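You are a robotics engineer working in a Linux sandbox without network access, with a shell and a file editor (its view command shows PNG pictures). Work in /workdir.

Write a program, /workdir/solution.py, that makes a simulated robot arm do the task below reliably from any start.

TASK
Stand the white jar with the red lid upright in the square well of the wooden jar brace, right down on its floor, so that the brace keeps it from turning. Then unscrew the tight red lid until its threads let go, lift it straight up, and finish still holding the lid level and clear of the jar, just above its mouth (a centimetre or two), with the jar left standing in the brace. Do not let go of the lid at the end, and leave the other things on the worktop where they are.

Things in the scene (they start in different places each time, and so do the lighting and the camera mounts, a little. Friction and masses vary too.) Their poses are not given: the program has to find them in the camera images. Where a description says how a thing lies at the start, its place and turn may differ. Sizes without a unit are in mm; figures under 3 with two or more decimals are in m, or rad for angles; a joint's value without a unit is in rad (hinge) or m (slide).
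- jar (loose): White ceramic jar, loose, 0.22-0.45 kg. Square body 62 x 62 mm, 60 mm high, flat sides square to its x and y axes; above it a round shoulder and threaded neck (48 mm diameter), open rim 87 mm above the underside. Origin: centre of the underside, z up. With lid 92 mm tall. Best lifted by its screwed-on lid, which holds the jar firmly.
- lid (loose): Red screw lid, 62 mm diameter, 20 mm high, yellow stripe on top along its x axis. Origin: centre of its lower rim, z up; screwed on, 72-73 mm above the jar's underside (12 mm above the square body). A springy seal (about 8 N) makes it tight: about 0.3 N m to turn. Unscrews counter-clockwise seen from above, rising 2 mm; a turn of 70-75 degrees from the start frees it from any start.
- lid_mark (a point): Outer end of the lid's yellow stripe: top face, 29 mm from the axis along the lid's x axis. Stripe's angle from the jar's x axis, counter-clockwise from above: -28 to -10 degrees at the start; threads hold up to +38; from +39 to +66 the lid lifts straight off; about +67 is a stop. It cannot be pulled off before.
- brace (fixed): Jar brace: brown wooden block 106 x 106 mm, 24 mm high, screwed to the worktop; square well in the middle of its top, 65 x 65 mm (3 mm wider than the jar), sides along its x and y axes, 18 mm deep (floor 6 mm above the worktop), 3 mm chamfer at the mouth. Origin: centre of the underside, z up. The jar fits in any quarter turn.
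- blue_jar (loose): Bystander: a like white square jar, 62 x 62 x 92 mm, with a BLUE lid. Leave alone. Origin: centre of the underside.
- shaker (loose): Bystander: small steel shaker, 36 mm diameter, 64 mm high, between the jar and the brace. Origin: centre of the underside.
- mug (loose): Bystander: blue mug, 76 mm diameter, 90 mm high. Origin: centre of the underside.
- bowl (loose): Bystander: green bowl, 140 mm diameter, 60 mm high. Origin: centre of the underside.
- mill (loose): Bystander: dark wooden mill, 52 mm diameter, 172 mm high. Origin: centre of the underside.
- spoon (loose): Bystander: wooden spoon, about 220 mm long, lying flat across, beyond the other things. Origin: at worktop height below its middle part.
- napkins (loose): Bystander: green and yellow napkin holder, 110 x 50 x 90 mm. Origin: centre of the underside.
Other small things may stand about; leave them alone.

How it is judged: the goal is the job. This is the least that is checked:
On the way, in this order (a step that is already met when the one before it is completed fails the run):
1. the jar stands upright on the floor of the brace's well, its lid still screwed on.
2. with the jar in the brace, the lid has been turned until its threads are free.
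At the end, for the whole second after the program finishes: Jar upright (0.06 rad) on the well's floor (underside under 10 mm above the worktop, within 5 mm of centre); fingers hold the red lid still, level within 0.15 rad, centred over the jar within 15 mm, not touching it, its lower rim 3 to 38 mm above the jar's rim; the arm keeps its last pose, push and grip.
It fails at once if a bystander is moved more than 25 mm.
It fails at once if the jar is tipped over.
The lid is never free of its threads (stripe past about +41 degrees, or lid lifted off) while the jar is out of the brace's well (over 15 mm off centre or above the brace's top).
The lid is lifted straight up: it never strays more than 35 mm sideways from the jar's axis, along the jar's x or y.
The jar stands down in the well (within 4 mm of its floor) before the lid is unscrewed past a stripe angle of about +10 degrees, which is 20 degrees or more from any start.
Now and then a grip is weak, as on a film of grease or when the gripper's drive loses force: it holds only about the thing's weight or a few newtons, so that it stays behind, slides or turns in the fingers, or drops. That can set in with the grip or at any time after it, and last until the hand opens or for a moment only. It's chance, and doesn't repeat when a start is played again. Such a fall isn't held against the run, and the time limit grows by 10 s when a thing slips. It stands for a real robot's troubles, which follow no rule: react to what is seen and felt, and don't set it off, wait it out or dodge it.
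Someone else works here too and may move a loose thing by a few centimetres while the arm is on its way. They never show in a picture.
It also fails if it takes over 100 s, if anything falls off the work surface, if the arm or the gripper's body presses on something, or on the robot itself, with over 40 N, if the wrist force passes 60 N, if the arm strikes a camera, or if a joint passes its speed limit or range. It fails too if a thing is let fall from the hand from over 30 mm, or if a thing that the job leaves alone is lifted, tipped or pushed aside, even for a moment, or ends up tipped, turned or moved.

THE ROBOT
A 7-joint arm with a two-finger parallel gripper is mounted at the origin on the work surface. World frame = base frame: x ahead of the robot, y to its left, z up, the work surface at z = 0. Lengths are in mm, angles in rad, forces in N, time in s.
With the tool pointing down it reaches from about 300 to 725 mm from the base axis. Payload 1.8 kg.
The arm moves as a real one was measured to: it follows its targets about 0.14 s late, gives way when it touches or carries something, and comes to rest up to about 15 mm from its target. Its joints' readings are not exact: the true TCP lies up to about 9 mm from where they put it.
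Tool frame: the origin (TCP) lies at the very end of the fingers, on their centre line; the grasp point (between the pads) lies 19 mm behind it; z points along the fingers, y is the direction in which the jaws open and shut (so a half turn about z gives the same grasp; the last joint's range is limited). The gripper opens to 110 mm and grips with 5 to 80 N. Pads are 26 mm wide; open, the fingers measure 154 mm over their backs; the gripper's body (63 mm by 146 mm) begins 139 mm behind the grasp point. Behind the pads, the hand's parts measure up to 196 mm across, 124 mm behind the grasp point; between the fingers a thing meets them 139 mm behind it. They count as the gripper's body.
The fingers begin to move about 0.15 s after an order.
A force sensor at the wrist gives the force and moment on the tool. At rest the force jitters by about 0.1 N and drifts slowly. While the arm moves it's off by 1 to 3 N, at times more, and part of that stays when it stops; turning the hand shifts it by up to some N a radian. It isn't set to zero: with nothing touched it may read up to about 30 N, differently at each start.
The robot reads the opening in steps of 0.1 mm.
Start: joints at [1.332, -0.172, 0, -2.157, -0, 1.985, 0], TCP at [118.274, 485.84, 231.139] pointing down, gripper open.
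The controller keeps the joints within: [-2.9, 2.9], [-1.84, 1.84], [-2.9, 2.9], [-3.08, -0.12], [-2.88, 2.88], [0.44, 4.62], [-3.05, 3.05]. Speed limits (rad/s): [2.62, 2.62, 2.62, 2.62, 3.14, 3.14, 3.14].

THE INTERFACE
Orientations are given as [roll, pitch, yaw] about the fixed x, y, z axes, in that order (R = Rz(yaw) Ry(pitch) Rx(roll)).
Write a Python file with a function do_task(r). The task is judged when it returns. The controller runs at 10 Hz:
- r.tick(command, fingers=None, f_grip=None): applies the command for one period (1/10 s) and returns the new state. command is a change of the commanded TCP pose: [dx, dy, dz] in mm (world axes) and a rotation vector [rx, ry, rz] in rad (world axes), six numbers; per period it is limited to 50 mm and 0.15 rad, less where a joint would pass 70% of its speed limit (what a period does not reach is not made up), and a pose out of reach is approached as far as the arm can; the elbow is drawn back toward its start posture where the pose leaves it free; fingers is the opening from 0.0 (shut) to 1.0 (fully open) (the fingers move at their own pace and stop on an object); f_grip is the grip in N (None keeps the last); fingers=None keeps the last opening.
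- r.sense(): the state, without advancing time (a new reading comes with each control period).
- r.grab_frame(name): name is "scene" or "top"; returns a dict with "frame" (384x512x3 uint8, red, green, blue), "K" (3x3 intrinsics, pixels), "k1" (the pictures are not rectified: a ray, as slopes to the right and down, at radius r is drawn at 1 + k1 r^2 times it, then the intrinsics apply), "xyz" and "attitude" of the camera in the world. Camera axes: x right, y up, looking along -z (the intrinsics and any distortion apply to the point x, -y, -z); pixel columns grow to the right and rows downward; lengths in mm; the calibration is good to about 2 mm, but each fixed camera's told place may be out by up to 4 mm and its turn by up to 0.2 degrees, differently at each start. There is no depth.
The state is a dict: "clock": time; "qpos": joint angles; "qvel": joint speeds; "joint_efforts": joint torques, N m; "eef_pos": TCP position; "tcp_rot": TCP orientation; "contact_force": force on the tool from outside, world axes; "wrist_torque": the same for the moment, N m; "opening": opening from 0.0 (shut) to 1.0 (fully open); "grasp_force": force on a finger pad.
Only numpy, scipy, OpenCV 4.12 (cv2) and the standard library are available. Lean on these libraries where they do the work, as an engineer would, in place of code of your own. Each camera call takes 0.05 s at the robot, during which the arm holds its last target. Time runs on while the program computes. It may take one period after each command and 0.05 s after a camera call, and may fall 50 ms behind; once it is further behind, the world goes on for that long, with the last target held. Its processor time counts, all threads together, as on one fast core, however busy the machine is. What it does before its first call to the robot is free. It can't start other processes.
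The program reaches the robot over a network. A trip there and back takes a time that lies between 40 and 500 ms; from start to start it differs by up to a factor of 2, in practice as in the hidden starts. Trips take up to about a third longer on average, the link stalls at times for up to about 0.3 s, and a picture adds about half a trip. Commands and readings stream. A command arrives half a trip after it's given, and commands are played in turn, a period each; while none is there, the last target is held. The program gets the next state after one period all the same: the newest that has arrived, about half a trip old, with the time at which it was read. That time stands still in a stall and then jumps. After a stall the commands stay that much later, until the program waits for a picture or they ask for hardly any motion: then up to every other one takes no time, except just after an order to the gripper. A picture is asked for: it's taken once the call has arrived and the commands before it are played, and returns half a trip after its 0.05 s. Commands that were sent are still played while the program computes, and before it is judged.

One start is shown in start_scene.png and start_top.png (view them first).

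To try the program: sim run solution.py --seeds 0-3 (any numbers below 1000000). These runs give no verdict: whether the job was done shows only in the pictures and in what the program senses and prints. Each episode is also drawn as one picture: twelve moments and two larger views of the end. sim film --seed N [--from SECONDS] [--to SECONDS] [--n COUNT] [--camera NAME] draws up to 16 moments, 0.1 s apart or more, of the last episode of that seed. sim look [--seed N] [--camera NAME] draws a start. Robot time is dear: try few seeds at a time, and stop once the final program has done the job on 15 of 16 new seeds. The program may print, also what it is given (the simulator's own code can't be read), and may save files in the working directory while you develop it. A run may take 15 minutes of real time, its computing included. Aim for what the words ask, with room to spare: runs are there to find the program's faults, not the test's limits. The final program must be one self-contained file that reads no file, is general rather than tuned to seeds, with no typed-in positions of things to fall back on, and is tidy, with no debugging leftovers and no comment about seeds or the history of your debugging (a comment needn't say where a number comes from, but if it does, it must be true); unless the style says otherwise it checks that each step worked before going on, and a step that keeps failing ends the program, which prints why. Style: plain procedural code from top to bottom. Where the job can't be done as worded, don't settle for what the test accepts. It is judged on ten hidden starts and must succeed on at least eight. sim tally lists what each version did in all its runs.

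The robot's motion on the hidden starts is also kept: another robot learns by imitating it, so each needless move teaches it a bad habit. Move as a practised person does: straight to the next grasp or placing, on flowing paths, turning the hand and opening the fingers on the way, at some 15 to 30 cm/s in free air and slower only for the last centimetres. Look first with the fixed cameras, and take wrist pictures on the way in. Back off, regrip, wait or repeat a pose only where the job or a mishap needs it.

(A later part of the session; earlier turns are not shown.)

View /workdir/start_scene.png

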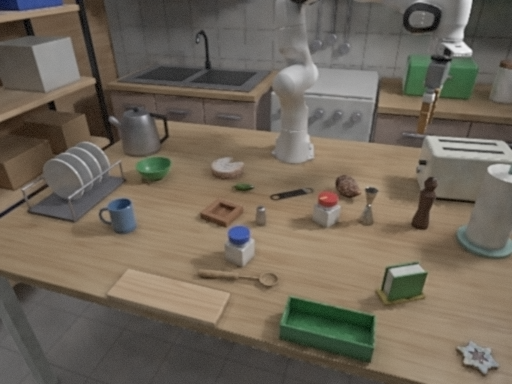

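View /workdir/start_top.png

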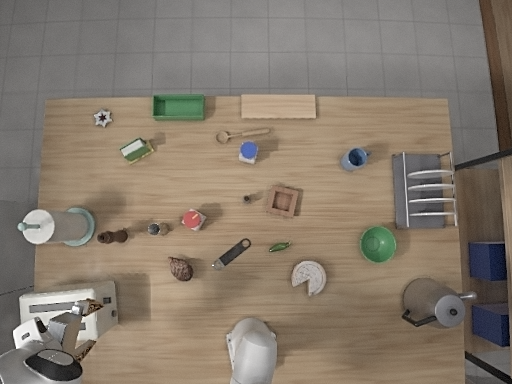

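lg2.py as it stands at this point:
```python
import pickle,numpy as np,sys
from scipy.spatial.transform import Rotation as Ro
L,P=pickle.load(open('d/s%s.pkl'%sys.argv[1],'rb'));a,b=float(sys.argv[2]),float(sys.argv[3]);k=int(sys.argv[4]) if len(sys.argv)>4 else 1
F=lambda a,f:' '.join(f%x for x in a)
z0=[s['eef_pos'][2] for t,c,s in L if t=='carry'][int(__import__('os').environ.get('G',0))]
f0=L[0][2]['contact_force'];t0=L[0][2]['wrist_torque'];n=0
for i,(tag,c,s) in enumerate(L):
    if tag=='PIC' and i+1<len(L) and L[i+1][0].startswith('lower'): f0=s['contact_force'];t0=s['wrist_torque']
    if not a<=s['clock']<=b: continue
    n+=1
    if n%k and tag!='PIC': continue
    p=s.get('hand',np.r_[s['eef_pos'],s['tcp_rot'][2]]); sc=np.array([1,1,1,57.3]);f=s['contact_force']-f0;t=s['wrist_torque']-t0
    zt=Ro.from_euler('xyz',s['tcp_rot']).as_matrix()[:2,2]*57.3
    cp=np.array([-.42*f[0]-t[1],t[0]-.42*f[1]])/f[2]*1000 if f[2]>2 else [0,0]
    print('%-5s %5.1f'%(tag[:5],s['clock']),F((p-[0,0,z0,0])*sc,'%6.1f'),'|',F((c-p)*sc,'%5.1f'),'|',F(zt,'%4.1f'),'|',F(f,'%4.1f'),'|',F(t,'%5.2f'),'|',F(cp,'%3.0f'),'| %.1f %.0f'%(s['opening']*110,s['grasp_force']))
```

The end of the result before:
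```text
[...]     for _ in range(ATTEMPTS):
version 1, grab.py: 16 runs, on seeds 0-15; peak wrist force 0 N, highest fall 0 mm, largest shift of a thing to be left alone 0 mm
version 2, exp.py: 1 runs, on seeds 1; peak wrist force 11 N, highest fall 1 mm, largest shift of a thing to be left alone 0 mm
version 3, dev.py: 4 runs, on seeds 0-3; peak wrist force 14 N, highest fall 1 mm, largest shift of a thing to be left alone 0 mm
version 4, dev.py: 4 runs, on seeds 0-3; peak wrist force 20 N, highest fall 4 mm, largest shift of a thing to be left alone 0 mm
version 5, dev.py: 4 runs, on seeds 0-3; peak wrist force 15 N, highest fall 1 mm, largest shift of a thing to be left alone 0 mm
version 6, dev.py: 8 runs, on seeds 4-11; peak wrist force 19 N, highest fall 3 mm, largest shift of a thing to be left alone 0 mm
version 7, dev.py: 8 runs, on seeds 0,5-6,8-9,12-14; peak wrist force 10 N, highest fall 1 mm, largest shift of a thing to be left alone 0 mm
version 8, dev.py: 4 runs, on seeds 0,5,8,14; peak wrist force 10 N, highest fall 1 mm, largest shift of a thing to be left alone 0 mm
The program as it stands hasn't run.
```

```bash
cd /workdir && cat v10.py; ls -la d/*.pkl | head -60; python3 - <<'P'
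import pickle,numpy as np
L,P=pickle.load(open('d/s9.pkl','rb'))
for t,n,f,s in P: print(t,n,np.round(f['xyz']),np.round(f['attitude'],2),f['K'][0][0],round(s['clock'],1))
P
```

```bash
cd /workdir && python3 lg2.py 9 6 30 2
```

```text
import pickle,sys,numpy as np,cv2,solution
from solution import *
np.set_printoptions(precision=1,suppress=True,linewidth=200)
class Fake:
    def __init__(s,c): s.c=c
    def grab_frame(s,n): return s.c[n] if n in s.c else s.c
dg=np.array([1,1,1,57.3])
def lidhull(p,z=55): return np.r_[ring(p,45,z+22,12),ring(p,45,100,12)]
for sd in sys.argv[1:]:
    L,P=pickle.load(open('d/s%s.pkl'%sd,'rb'))
    w=survey(Fake({'top':P[0][2],'scene':P[1][2]}))
    try:
      g=[L[i][2] for i in range(1,len(L)) if L[i][0]=='carry'!=L[i-1][0]][-1];z0=g['eef_pos'][2]
      load=Rotation.from_euler('xyz',g['tcp_rot']).inv().apply([0,0,-z0])
      H=lambda s:np.r_[s['eef_pos']+Rotation.from_euler('xyz',s['tcp_rot']).apply(load),s['tcp_rot'][2]]
      ins=[s for t,c,s in L if t=='lower_into_well' and 8<H(s)[2]<18]
      truth=np.mean([H(s) for s in ins[-3:]],0)
    except Exception as e: continue
    for tag,n,f,st in [p for p in P if p[0]=='sight_well']:
        c=look(Fake(f),0); h=out_of_sight({'state':st},w); now=H(st)
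        ex=w['jar']+now-H(g); ex[2]=now[2]
        a,e=fit(c,jar_faces,ex,h,w['scene'],steps=15); b,e2=fit(c,jar_faces,a,h+[lidhull(a)],w['scene'],steps=15)
        out=lambda a:(np.r_[(now+w['brace']-a-truth)[:2],np.degrees(wrap((now+w['brace']-a-truth)[3],QUARTER))])
        T0=st['wrist_torque'];print(sd,'aim-entered',out(a),out(b),out(ex),'wall moment',100*(ins[-2]['wrist_torque']-T0))
-rw-r--r-- 1 agent agent 35642622 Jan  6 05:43 d/exp.pkl
-rw-r--r-- 1 agent agent  2361254 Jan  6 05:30 d/g0_82186.pkl
-rw-r--r-- 1 agent agent  2361254 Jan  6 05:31 d/g10_33841.pkl
-rw-r--r-- 1 agent agent  2361254 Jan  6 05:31 d/g11_29808.pkl
-rw-r--r-- 1 agent agent  2361254 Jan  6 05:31 d/g12_60785.pkl
-rw-r--r-- 1 agent agent  2361254 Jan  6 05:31 d/g13_19734.pkl
-rw-r--r-- 1 agent agent  2361254 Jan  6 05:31 d/g14_22603.pkl
-rw-r--r-- 1 agent agent  2361254 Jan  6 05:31 d/g15_65890.pkl
-rw-r--r-- 1 agent agent  2361254 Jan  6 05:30 d/g1_72820.pkl
-rw-r--r-- 1 agent agent  2361254 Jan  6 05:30 d/g2_12312.pkl
-rw-r--r-- 1 agent agent  2361254 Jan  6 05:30 d/g3_45079.pkl
-rw-r--r-- 1 agent agent  2361254 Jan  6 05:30 d/g4_59341.pkl
-rw-r--r-- 1 agent agent  2361254 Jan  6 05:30 d/g5_64221.pkl
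-rw-r--r-- 1 agent agent  2361254 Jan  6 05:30 d/g6_50273.pkl
-rw-r--r-- 1 agent agent  2361254 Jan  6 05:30 d/g7_31956.pkl
-rw-r--r-- 1 agent agent  2361254 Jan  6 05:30 d/g8_84808.pkl
-rw-r--r-- 1 agent agent  2361254 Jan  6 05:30 d/g9_13856.pkl
-rw-r--r-- 1 agent agent  5096593 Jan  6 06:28 d/s0.pkl
-rw-r--r-- 1 agent agent  3640596 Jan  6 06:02 d/s1.pkl
-rw-r--r-- 1 agent agent  3638226 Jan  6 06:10 d/s10.pkl
-rw-r--r-- 1 agent agent  3638829 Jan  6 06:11 d/s11.pkl
-rw-r--r-- 1 agent agent  4282946 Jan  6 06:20 d/s12.pkl
-rw-r--r-- 1 agent agent  3653066 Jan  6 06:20 d/s13.pkl
-rw-r--r-- 1 agent agent  4943916 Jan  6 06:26 d/s14.pkl
-rw-r--r-- 1 agent agent  3628152 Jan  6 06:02 d/s2.pkl
-rw-r--r-- 1 agent agent  4231267 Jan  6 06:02 d/s3.pkl
-rw-r--r-- 1 agent agent  5553462 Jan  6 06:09 d/s4.pkl
-rw-r--r-- 1 agent agent  4949174 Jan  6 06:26 d/s5.pkl
-rw-r--r-- 1 agent agent  3632900 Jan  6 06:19 d/s6.pkl
-rw-r--r-- 1 agent agent  4262788 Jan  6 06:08 d/s7.pkl
-rw-r--r-- 1 agent agent  5037370 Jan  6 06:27 d/s8.pkl
-rw-r--r-- 1 agent agent  4284134 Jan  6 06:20 d/s9.pkl
survey top [ 411.  -22. 1237.] [ 0.12  0.02 -1.55] 311.82759097356376 0.3
survey scene [1467.  310.  729.] [ 1.   -0.01  1.89] 374.83065409187503 0.7
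refind_jar scene [1467.  310.  729.] [ 1.   -0.01  1.89] 374.83065409187503 5.7
sight_well scene [1467.  310.  729.] [ 1.   -0.01  1.89] 374.83065409187503 13.1
sight_well scene [1467.  310.  729.] [ 1.   -0.01  1.89] 374.83065409187503 21.1
unscrew scene [1467.  310.  729.] [ 1.   -0.01  1.89] 374.83065409187503 27.2
take_lid_off scene [1467.  310.  729.] [ 1.   -0.01  1.89] 374.83065409187503 29.1
```

```text
close   6.1  564.1 -202.5   54.1  -66.2 |  10.0  -3.2 -15.4  -2.2 | -0.6 -0.2 | -0.8 -0.4 -0.1 | -0.07 -0.07  0.05 |   0   0 | 96.0 0
close   6.3  565.8 -201.6   52.6  -66.7 |   8.4  -4.8 -27.9  -1.7 | -0.4 -0.1 | -1.2  0.0  0.1 | -0.06 -0.06  0.04 |   0   0 | 96.0 0
close   6.5  568.6 -202.7   44.3  -67.1 |   6.0  -4.5 -32.3  -1.4 | -0.3 -0.2 |  0.7  1.0  0.1 | -0.07 -0.06  0.05 |   0   0 | 96.0 0
close   6.7  570.8 -204.7   28.9  -67.2 |   3.2  -2.2 -21.1  -1.3 | -0.4 -0.3 | -0.4  0.1 -0.5 | -0.06 -0.08  0.04 |   0   0 | 96.0 0
close   6.9  572.5 -206.6   14.0  -67.3 |  -0.1   0.5  -6.3  -1.2 | -0.6 -0.3 | -0.8 -0.2  0.2 | -0.07 -0.08  0.04 |   0   0 | 96.0 0
close   7.1  573.0 -206.5    7.4  -67.4 |  -1.7   1.2   0.4  -1.1 | -0.6 -0.2 | -0.7 -0.4 -0.8 | -0.08 -0.08  0.04 |   0   0 | 96.0 0
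close   7.3  573.6 -204.8    6.4  -67.5 |  -3.2  -0.4  -0.4  -0.9 | -0.5  0.1 | -0.8 -0.5 -0.2 | -0.08 -0.07  0.04 |   0   0 | 96.0 0
close   7.5  574.0 -203.3    5.4  -67.6 |  -5.1  -2.1   0.1  -0.7 | -0.4  0.3 | -1.0 -0.2 -0.3 | -0.09 -0.08  0.04 |   0   0 | 96.0 0
close   7.7  573.8 -202.3    4.0  -67.7 |  -6.3  -3.7   1.5  -0.6 | -0.3  0.5 | -1.0 -0.1 -0.1 | -0.09 -0.07  0.04 |   0   0 | 96.0 0
close   7.9  572.8 -202.4    2.1  -67.6 |  -6.3  -4.3   3.6  -0.5 | -0.4  0.6 | -0.7 -0.0 -0.3 | -0.10 -0.06  0.04 |   0   0 | 96.0 0
close   8.1  572.0 -203.2    1.1  -67.6 |  -6.2  -3.8   5.4  -0.6 | -0.4  0.6 | -1.0 -0.2 -0.3 | -0.11 -0.07  0.04 |   0   0 | 96.0 0
close   8.3  571.3 -204.2    0.4  -67.5 |  -5.9  -2.9   6.5  -0.6 | -0.4  0.6 | -1.0 -0.1 -0.3 | -0.10 -0.07  0.04 |   0   0 | 96.0 0
close   8.5  570.9 -204.9    0.2  -67.4 |  -5.5  -2.2   6.7  -0.7 | -0.4  0.6 | -1.3 -0.3 -0.0 | -0.11 -0.07  0.04 |   0   0 | 96.0 0
close   8.7  570.7 -205.1   -0.0  -67.4 |  -5.3  -2.0   6.9  -0.7 | -0.5  0.6 | -1.0 -0.2 -0.2 | -0.11 -0.07  0.04 |   0   0 | 96.0 0
close   8.9  571.9 -205.0    0.0  -67.3 |  -6.5  -2.1   6.8  -0.8 | -0.3  0.5 | -0.0 -0.2 -0.6 | -0.24 -0.25  0.05 |   0   0 | 58.2 70
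carry   9.1  571.9 -205.0    0.0  -67.3 |  -6.5  -2.0  14.4  -0.8 | -0.3  0.6 | -0.4 -0.2 -0.2 | -0.15 -0.18  0.05 |   0   0 | 58.2 70
carry   9.3  571.9 -205.0    0.0  -67.3 |  -6.4  -2.0  42.9  -0.8 | -0.3  0.6 | -0.3  0.1 -0.4 | -0.17 -0.19  0.05 |   0   0 | 58.2 70
carry   9.5  571.9 -205.2    0.5  -67.3 |  -6.4  -1.9  78.3  -0.8 | -0.3  0.5 | -0.6 -0.2 -4.8 | -0.13 -0.13  0.04 |   0   0 | 58.2 70
carry   9.7  568.8 -204.0   10.3  -67.3 |  -2.7   1.2 101.5  -0.5 | -0.5  0.6 | -1.2 -0.3 -6.3 | -0.13 -0.09  0.04 |   0   0 | 58.2 70
carry   9.9  567.0 -202.3   48.6  -67.3 |   4.0  28.0  78.3   1.0 | -0.6  0.8 | -1.4 -1.2 -3.6 | -0.14 -0.10  0.04 |   0   0 | 58.2 70
carry  10.1  567.4 -200.6   84.8  -67.1 |  11.6  74.1  43.3   3.5 | -0.3  0.8 | -1.7 -1.5 -3.4 | -0.26 -0.05  0.05 |   0   0 | 58.2 70
carry  10.3  570.3 -185.7  111.0  -66.2 |  17.1 108.5  17.1   5.3 |  0.0  0.9 | -0.1 -2.5 -3.0 | -0.41  0.00  0.05 |   0   0 | 58.2 70
carry  10.5  580.7 -139.3  116.3  -63.8 |  15.0 111.4  11.8   5.6 | -0.1  1.1 | -1.4 -0.7 -4.2 | -0.28 -0.10  0.05 |   0   0 | 58.2 70
carry  10.7  590.6  -86.7  116.2  -61.1 |  13.5 108.0  11.9   5.6 | -0.2  1.2 |  0.5 -1.1 -5.3 | -0.10 -0.13  0.04 |   0   0 | 58.2 70
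carry  10.9  596.0  -33.1  116.4  -58.2 |  16.4 103.8  11.7   5.5 | -0.3  1.2 | -0.3 -1.4 -3.4 | -0.11 -0.13  0.05 |   0   0 | 58.2 70
carry  11.1  597.2   14.8  116.8  -55.5 |  23.4 105.2  11.3   5.5 | -0.4  1.1 | -2.0 -0.7 -3.4 | -0.14 -0.03  0.06 |   0   0 | 58.2 70
carry  11.3  601.2   62.6  118.2  -52.7 |  27.6 105.5   9.3   5.4 | -0.2  1.0 | -1.4 -1.3 -4.9 | -0.12 -0.05  0.06 |   0   0 | 58.2 70
carry  11.5  607.0  102.7  118.6  -50.4 |  27.0  96.0  -0.2   4.8 | -0.2  0.9 | -1.0 -2.3 -3.3 | -0.11 -0.08  0.05 |   0   0 | 58.2 70
carry  11.7  615.8  158.1  117.7  -47.3 |  19.0  46.0 -20.7   2.0 | -0.3  0.9 | -0.6  0.7 -5.3 | -0.03 -0.10  0.06 |   0   0 | 58.2 70
carry  11.9  622.5  196.2  111.7  -45.3 |  12.3   7.9 -37.0  -0.0 | -0.3  0.9 | -0.8  1.7 -2.9 |  0.17 -0.18  0.05 |   0   0 | 58.2 70
carry  12.1  623.3  208.6   95.5  -44.5 |  11.6  -4.5 -35.1  -0.7 | -1.0  0.9 | -1.6  2.2 -5.6 |  0.07 -0.04  0.06 |   0   0 | 58.2 70
carry  12.3  628.0  207.4   76.2  -44.8 |   6.9  -3.3 -20.0  -0.5 | -1.2  0.9 | -0.6 -0.6 -3.7 | -0.10 -0.19  0.06 |   0   0 | 58.2 70
carry  12.5  631.3  205.1   53.7  -45.1 |   3.6  -1.0   2.3  -0.2 | -1.3  0.8 | -0.6 -0.5 -4.9 | -0.11 -0.18  0.06 |   0   0 | 58.2 70
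PIC    13.1  631.8  204.0   46.1  -45.0 |   3.1   0.1  10.0  -0.3 | -1.1  0.2 |  0.0  0.0  0.0 |  0.00  0.00  0.00 |   0   0 | 58.2 70
lower  13.4  631.9  203.8   46.0  -45.0 |   3.2   0.2   4.8  -0.8 | -1.1  0.2 |  0.2  0.0  0.0 |  0.01  0.00  0.00 |   0   0 | 58.2 70
lower  13.6  631.9  203.7   46.0  -45.0 |   3.1   0.4  -0.4  -0.8 | -1.1  0.2 |  0.1  0.1  0.1 |  0.04  0.02 -0.00 |   0   0 | 58.2 70
lower  13.9  632.5  202.3   44.1  -45.1 |   2.3   2.0  -3.6  -1.0 | -0.9 -0.0 |  0.1  0.0  0.4 |  0.01  0.00 -0.01 |   0   0 | 58.2 70
lower  14.1  632.2  201.7   39.2  -45.1 |   2.3   3.8  -2.2  -1.1 | -0.9 -0.2 |  0.2  0.0  0.6 |  0.03  0.03 -0.01 |   0   0 | 58.2 70
lower  14.3  632.2  201.3   33.6  -45.1 |   2.3   5.1   1.9  -1.2 | -0.9 -0.3 | -0.2  0.1 -0.3 |  0.03  0.02 -0.01 |   0   0 | 58.2 70
lower  14.4  632.1  201.3   29.7  -45.1 |   2.2   6.0   4.1  -1.4 | -0.8 -0.4 |  0.7  0.2 -0.3 |  0.05  0.02 -0.01 |   0   0 | 58.2 70
lower  14.7  632.1  202.0   27.5  -45.1 |   2.0   6.4   4.7  -1.5 | -0.8 -0.6 |  0.1 -0.1  0.1 |  0.07  0.03 -0.01 |   0   0 | 58.2 70
lower  14.9  632.2  202.6   26.6  -45.3 |   1.7   6.4   4.1  -1.4 | -0.7 -0.7 | -0.0 -0.2  0.6 |  0.06  0.02 -0.01 |   0   0 | 58.2 70
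lower  15.1  632.0  203.5   25.0  -45.4 |   1.6   5.9   3.1  -1.3 | -0.7 -0.7 |  0.3  0.9  0.0 |  0.08  0.02  0.00 |   0   0 | 58.2 70
lower  15.2  631.9  204.3   23.7  -45.5 |   1.7   5.2   1.0  -1.3 | -0.7 -0.7 | -0.2 -0.1  1.3 | -0.08  0.23 -0.01 |   0   0 | 58.2 70
lower  15.4  631.9  204.5   23.5  -45.6 |   1.6   5.1  -2.2  -1.2 | -0.7 -0.7 | -0.0  0.2  2.3 | -0.06  0.25 -0.02 | -103 -60 | 58.2 70
lower  15.6  631.9  204.8   23.3  -45.6 |   1.5   4.8  -5.1  -1.2 | -0.7 -0.7 | -0.5 -0.1  4.4 | -0.12  0.41 -0.03 | -43 -21 | 58.1 70
lower  15.9  631.8  205.4   22.8  -45.6 |   1.4   4.2  -6.8  -1.2 | -0.6 -0.7 | -1.0 -0.0  6.5 | -0.15  0.61 -0.01 | -32 -22 | 58.1 70
lower  16.1  631.6  206.1   22.4  -45.6 |   1.0   3.5  -7.1  -1.2 | -0.6 -0.7 | -1.9  0.0  8.2 | -0.17  0.77 -0.02 |   2 -23 | 58.1 70
lower  16.2  631.4  206.6   22.0  -45.6 |  -0.2   3.0  -6.5  -1.1 | -0.6 -0.7 | -2.0  0.3  8.9 | -0.18  0.85 -0.04 |  -0 -33 | 58.1 70
lower  16.4  631.3  207.1   21.7  -45.7 |  -1.5   2.5  -5.5  -1.1 | -0.5 -0.7 | -2.1  0.6  9.4 | -0.18  0.90 -0.04 |  -3 -46 | 58.1 70
lower  16.7  631.2  207.5   21.5  -45.7 |  -2.8   2.2  -4.2  -1.1 | -0.5 -0.7 | -2.1  0.0  9.9 | -0.21  0.90 -0.05 |  -2 -23 | 58.1 70
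lower  16.8  631.1  207.7   21.3  -45.7 |  -4.3   2.0  -2.7   1.8 | -0.5 -0.7 | -2.2  0.0  9.9 | -0.23  0.88 -0.04 |   2 -24 | 58.1 70
lower  17.1  630.9  208.0   21.2  -45.6 |  -5.7   1.7  -1.3   2.0 | -0.5 -0.7 | -2.2 -0.2  9.8 | -0.31  0.83 -0.04 |   9 -25 | 58.1 70
lower  17.2  630.6  208.4   21.0  -45.1 |  -6.7   1.2   0.0  -1.1 | -0.5 -0.7 | -1.8 -0.3  9.0 | -0.41  0.65 -0.14 |  11 -31 | 58.1 70
lower  17.4  630.3  208.3   21.1  -44.5 |  -7.5   1.0   0.4  -4.8 | -0.4 -0.7 | -0.8 -0.6  8.7 | -0.42  0.41 -0.13 | -10 -17 | 58.1 70
lower  17.6  630.5  207.6   21.5  -44.7 |  -7.9   1.5   0.3  -5.4 | -0.3 -0.7 | -0.2 -0.2  7.9 | -0.24  0.32 -0.07 | -28 -19 | 58.1 70
lower  17.8  631.3  207.6   21.6  -47.0 |  -8.6   1.6   0.1  -0.8 | -0.0 -0.6 |  0.5  0.1  7.3 | -0.19  0.06  0.03 | -38 -35 | 58.1 70
lower  18.1  631.1  207.6   21.6  -48.2 |  -8.2   1.6  -0.4   3.6 |  0.1 -0.7 |  0.2  0.3  7.2 | -0.19  0.09  0.15 | -26 -45 | 58.1 70
lower  18.2  631.1  207.7   21.5  -48.0 |  -8.2   1.5  -0.8   4.6 |  0.1 -0.7 |  0.4 -0.0  7.6 | -0.30  0.07  0.06 | -31 -39 | 58.1 70
lower  18.5  630.9  207.6   21.4  -45.9 |  -8.0   1.6  -0.9   0.6 |  0.0 -0.7 | -0.6 -0.1  8.1 | -0.15  0.41 -0.11 | -20 -15 | 58.1 70
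lower  18.6  630.2  207.4   21.5  -44.6 |  -7.6   1.8  -0.9  -4.1 |  0.0 -0.7 | -0.5  0.3  7.8 | -0.15  0.36 -0.08 | -17 -34 | 58.1 70
lower  18.9  630.1  207.5   21.4  -44.6 |  -7.6   1.9  -1.0  -5.6 |  0.0 -0.7 | -0.4  0.8  7.7 | -0.20  0.27 -0.05 | -15 -69 | 58.1 70
lower  19.1  630.7  207.4   21.5  -46.6 |  -8.2   2.4  -1.3  -2.1 |  0.1 -0.7 |  1.0 -0.2  7.7 | -0.17  0.03  0.03 | -57  -9 | 58.1 70
lower  19.2  631.2  207.4   21.6  -48.2 |  -8.4   2.4  -1.7   2.8 |  0.2 -0.7 |  0.2 -0.4  7.5 | -0.27  0.12  0.15 | -27 -13 | 58.1 70
seat   19.4  631.2  207.4   21.5  -48.2 |  -8.2   2.3  -1.3   4.2 |  0.2 -0.7 |  0.4 -0.2  7.7 | -0.38  0.12  0.13 | -37 -36 | 58.1 70
seat   19.7  630.9  207.6   21.3  -46.6 |  -6.3   1.4   6.7   2.3 |  0.2 -0.7 |  0.0  0.1  8.2 | -0.18  0.23 -0.06 | -29 -27 | 58.1 70
seat   19.8  630.7  207.8   21.2  -45.2 |  -2.8  -0.0  21.8   0.4 |  0.1 -0.7 | -0.7  0.2  8.1 | -0.30  0.53 -0.13 | -29 -49 | 58.1 70
seat   20.1  630.5  207.5   21.8  -45.0 |   0.4  -1.0  35.4  -0.3 |  0.1 -0.7 |  0.1 -0.7  4.0 | -0.64  0.28 -0.03 | -82 -89 | 58.1 70
seat   20.2  629.8  205.0   24.9  -45.2 |   2.5   0.9  38.7  -0.4 | -0.0 -0.8 |  0.2 -0.4 -0.5 | -0.05  0.01  0.00 |   0   0 | 58.1 70
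seat   20.5  630.1  204.4   34.5  -45.2 |   2.2   1.4  29.5  -0.3 | -0.2 -0.9 |  1.1 -0.1  0.2 |  0.10  0.09 -0.00 |   0   0 | 58.1 70
seat   20.6  632.6  203.8   45.0  -45.4 |  -0.3   2.1  19.0  -0.2 | -0.0 -0.9 |  1.3  0.2  0.6 |  0.07  0.05 -0.00 |   0   0 | 58.1 70
PIC    21.1  633.2  203.4   48.7  -45.4 |  -0.9   2.5  15.4  -0.1 | -0.0 -0.9 |  0.0  0.0  0.0 |  0.00  0.00  0.00 |   0   0 | 58.1 70
lower  21.4  633.2  203.4   48.7  -45.4 |  -2.7   5.5  12.8  -1.3 | -0.0 -0.9 |  0.0 -0.3  0.0 | -0.01 -0.00 -0.00 |   0   0 | 58.1 70
lower  21.6  633.2  203.4   48.7  -45.4 |  -2.7   7.2   7.6  -1.3 | -0.0 -0.9 | -0.0 -0.2 -0.0 | -0.01 -0.01 -0.00 |   0   0 | 58.1 70
lower  21.8  632.9  204.3   48.7  -45.6 |  -2.3   6.0   2.4  -1.2 | -0.1 -0.7 | -0.2  0.1  0.1 | -0.02  0.00  0.00 |   0   0 | 58.1 70
lower  22.0  632.2  205.1   48.2  -45.6 |  -2.6   7.4  -2.4  -1.9 | -0.1 -0.7 | -0.1  0.0  0.7 | -0.01 -0.02  0.01 |   0   0 | 58.1 70
lower  22.2  629.6  204.6   44.3  -45.7 |   0.8   8.6  -3.7  -2.0 | -0.5 -0.8 | -0.3 -0.2  0.7 | -0.03 -0.01 -0.00 |   0   0 | 58.1 70
lower  22.4  628.3  205.5   39.3  -46.2 |   4.0   8.6  -2.0  -1.6 | -0.7 -0.9 |  0.2  0.2  0.6 | -0.02 -0.03  0.01 |   0   0 | 58.1 70
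lower  22.5  628.1  207.0   34.7  -46.4 |   5.1   7.5   1.0  -1.4 | -0.7 -0.9 | -0.0  0.4  0.6 |  0.01 -0.02 -0.00 |   0   0 | 58.1 70
lower  22.8  629.0  207.6   29.2  -46.6 |   5.3   6.6   4.9  -1.2 | -0.7 -0.8 | -0.2  0.0  0.4 | -0.01 -0.05  0.00 |   0   0 | 58.1 70
lower  22.9  629.2  207.7   27.2  -46.7 |   6.1   6.9   5.3  -1.2 | -0.7 -0.8 | -0.5  0.6 -0.1 | -0.01 -0.04  0.01 |   0   0 | 58.1 70
lower  23.2  629.6  207.9   25.9  -46.7 |   6.5   6.8   4.9  -1.1 | -0.7 -0.8 | -0.5 -0.2  0.5 | -0.00 -0.04 -0.00 |   0   0 | 58.1 70
lower  23.4  629.9  208.0   24.3  -46.7 |   6.9   6.6   5.0  -1.1 | -0.7 -0.8 |  0.1  0.0  0.5 | -0.01 -0.05 -0.00 |   0   0 | 58.1 70
lower  23.6  630.2  208.1   22.5  -46.7 |   7.3   6.6   5.2  -1.1 | -0.7 -0.8 | -0.1  0.0  0.6 | -0.01 -0.04 -0.00 |   0   0 | 58.1 70
lower  23.8  630.4  208.2   20.8  -46.7 |   7.6   6.4   4.3  -1.1 | -0.7 -0.8 | -0.3  0.3  0.2 | -0.01 -0.05  0.00 |   0   0 | 58.1 70
lower  24.0  630.7  208.3   19.1  -46.7 |   7.9   6.2   2.6  -1.1 | -0.7 -0.8 | -0.0 -0.1  0.3 | -0.01 -0.05  0.01 |   0   0 | 58.1 70
lower  24.2  630.9  208.4   17.2  -46.7 |   7.9   6.1   0.3  -1.1 | -0.7 -0.8 | -0.6 -0.2  0.5 | -0.05  0.02  0.00 |   0   0 | 58.1 70
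lower  24.4  631.0  208.5   14.3  -46.7 |   7.6   6.0  -1.8  -1.1 | -0.8 -0.8 | -0.0 -0.4  0.5 | -0.07  0.06 -0.02 |   0   0 | 58.1 70
lower  24.5  631.1  208.5   10.8  -46.7 |   7.5   5.9  -3.3  -1.1 | -0.8 -0.9 | -0.7 -0.1  0.6 | -0.11  0.15 -0.02 |   0   0 | 58.1 70
lower  24.8  631.6  208.4    6.6  -46.7 |   6.6   5.9  -1.1  -1.1 | -0.9 -0.9 | -1.5 -1.0  5.5 | -0.54  0.54  0.02 |  13 -17 | 58.1 70
turn_  25.0  631.9  207.9    6.4  -46.7 |   3.5   3.7   0.9   1.7 | -0.9 -0.9 | -1.5 -1.0  4.7 | -0.34  0.53  0.05 |  24  19 | 58.1 70
turn_  25.2  631.9  207.8    6.4  -46.7 |   1.9   2.2   2.2  10.3 | -0.9 -0.9 | -1.7 -1.2  5.1 | -0.37  0.58  0.03 |  29  28 | 58.1 70
turn_  25.4  631.9  207.9    6.4  -46.0 |   1.1   1.2   3.2  22.2 | -0.9 -0.9 | -1.7 -1.7  5.8 | -0.49  0.51 -0.19 |  35  36 | 58.1 70
turn_  25.5  632.2  207.9    6.3  -41.8 |   0.4   0.6   3.9  30.8 | -0.8 -0.9 | -1.5 -1.0  5.4 | -0.33  0.51 -0.19 |  21  16 | 58.1 70
turn_  25.8  631.9  208.0    6.4  -29.6 |   0.5   0.4   4.4  31.2 | -0.9 -0.5 | -4.8 -2.9  8.4 | -0.87  1.44 -0.22 |  69  41 | 58.1 70
turn_  25.9  631.6  207.3    6.7  -18.2 |   0.5   0.9   4.4  32.5 | -1.0 -0.4 | -1.7 -1.6  5.9 | -0.72  0.66 -0.13 |   8  -6 | 58.1 70
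turn_  26.2  631.9  207.3    7.1   -4.4 |   0.1   0.5   4.5  31.0 | -0.9 -0.4 | -2.1 -2.6  7.0 | -0.93  1.02 -0.14 | -18  23 | 58.1 70
turn_  26.4  632.1  206.3    7.5    9.3 |  -0.2   1.2   4.4  25.3 | -0.9 -0.4 | -1.3 -2.4  6.0 | -0.87  0.69 -0.14 | -25  24 | 58.1 70
turn_  26.6  632.4  206.3    8.1   21.6 |  -0.3   0.6   3.8  14.7 | -0.8 -0.3 | -2.5 -2.6  7.6 | -0.89  0.80 -0.11 |  33  24 | 58.1 70
PIC    27.2  632.7  206.4    9.4   35.2 |  -0.6   0.3   2.5   1.2 | -0.7 -0.2 | -1.7 -2.5  7.5 | -0.88  0.70 -0.08 |   1  22 | 58.1 70
lift_  27.4  632.7  206.4    9.4   35.3 |  -0.5   0.3   4.4   1.1 | -0.7 -0.2 | -1.8 -2.3  7.5 | -0.88  0.69 -0.09 |   7  13 | 58.1 70
lift_  27.6  632.7  206.5    9.4   35.3 |  -0.6   0.3  11.5   1.0 | -0.7 -0.2 | -1.7 -2.2  7.5 | -0.87  0.68 -0.07 |   7  10 | 58.1 70
lift_  27.8  632.8  206.4    9.5   35.4 |  -0.6   0.4  20.4   0.9 | -0.7 -0.2 | -1.6 -1.3  5.4 | -0.55  0.60 -0.07 |  15   1 | 58.1 70
lift_  28.0  633.2  205.9   10.1   35.6 |  -1.1   1.0  28.6   0.8 | -0.7 -0.2 | -0.8 -0.6  3.1 | -0.16  0.29 -0.03 |  19  25 | 58.1 70
lift_  28.1  634.3  205.8   14.0   35.7 |  -2.6   1.2  31.0   0.6 | -0.4 -0.2 | -0.8 -1.1  2.9 | -0.14  0.30 -0.01 |  15 117 | 58.1 70
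lift_  28.4  635.0  204.9   25.4   35.8 |  -3.7   2.4  21.0   0.5 |  0.1 -0.5 |  0.7  0.0  3.6 | -0.03  0.00 -0.01 | -78  -8 | 58.1 70
lift_  28.6  635.5  204.9   33.9   35.9 |  -4.8   2.8  12.5   0.5 |  0.4 -0.5 |  0.2 -0.7  3.1 | -0.03  0.04 -0.02 | -36  80 | 58.1 70
PIC    29.1  634.7  205.6   37.4   35.9 |  -4.0   2.1   9.0   0.5 |  0.4 -0.5 |  0.5 -0.1  3.4 | -0.01  0.03 -0.02 | -74   9 | 58.1 70
```

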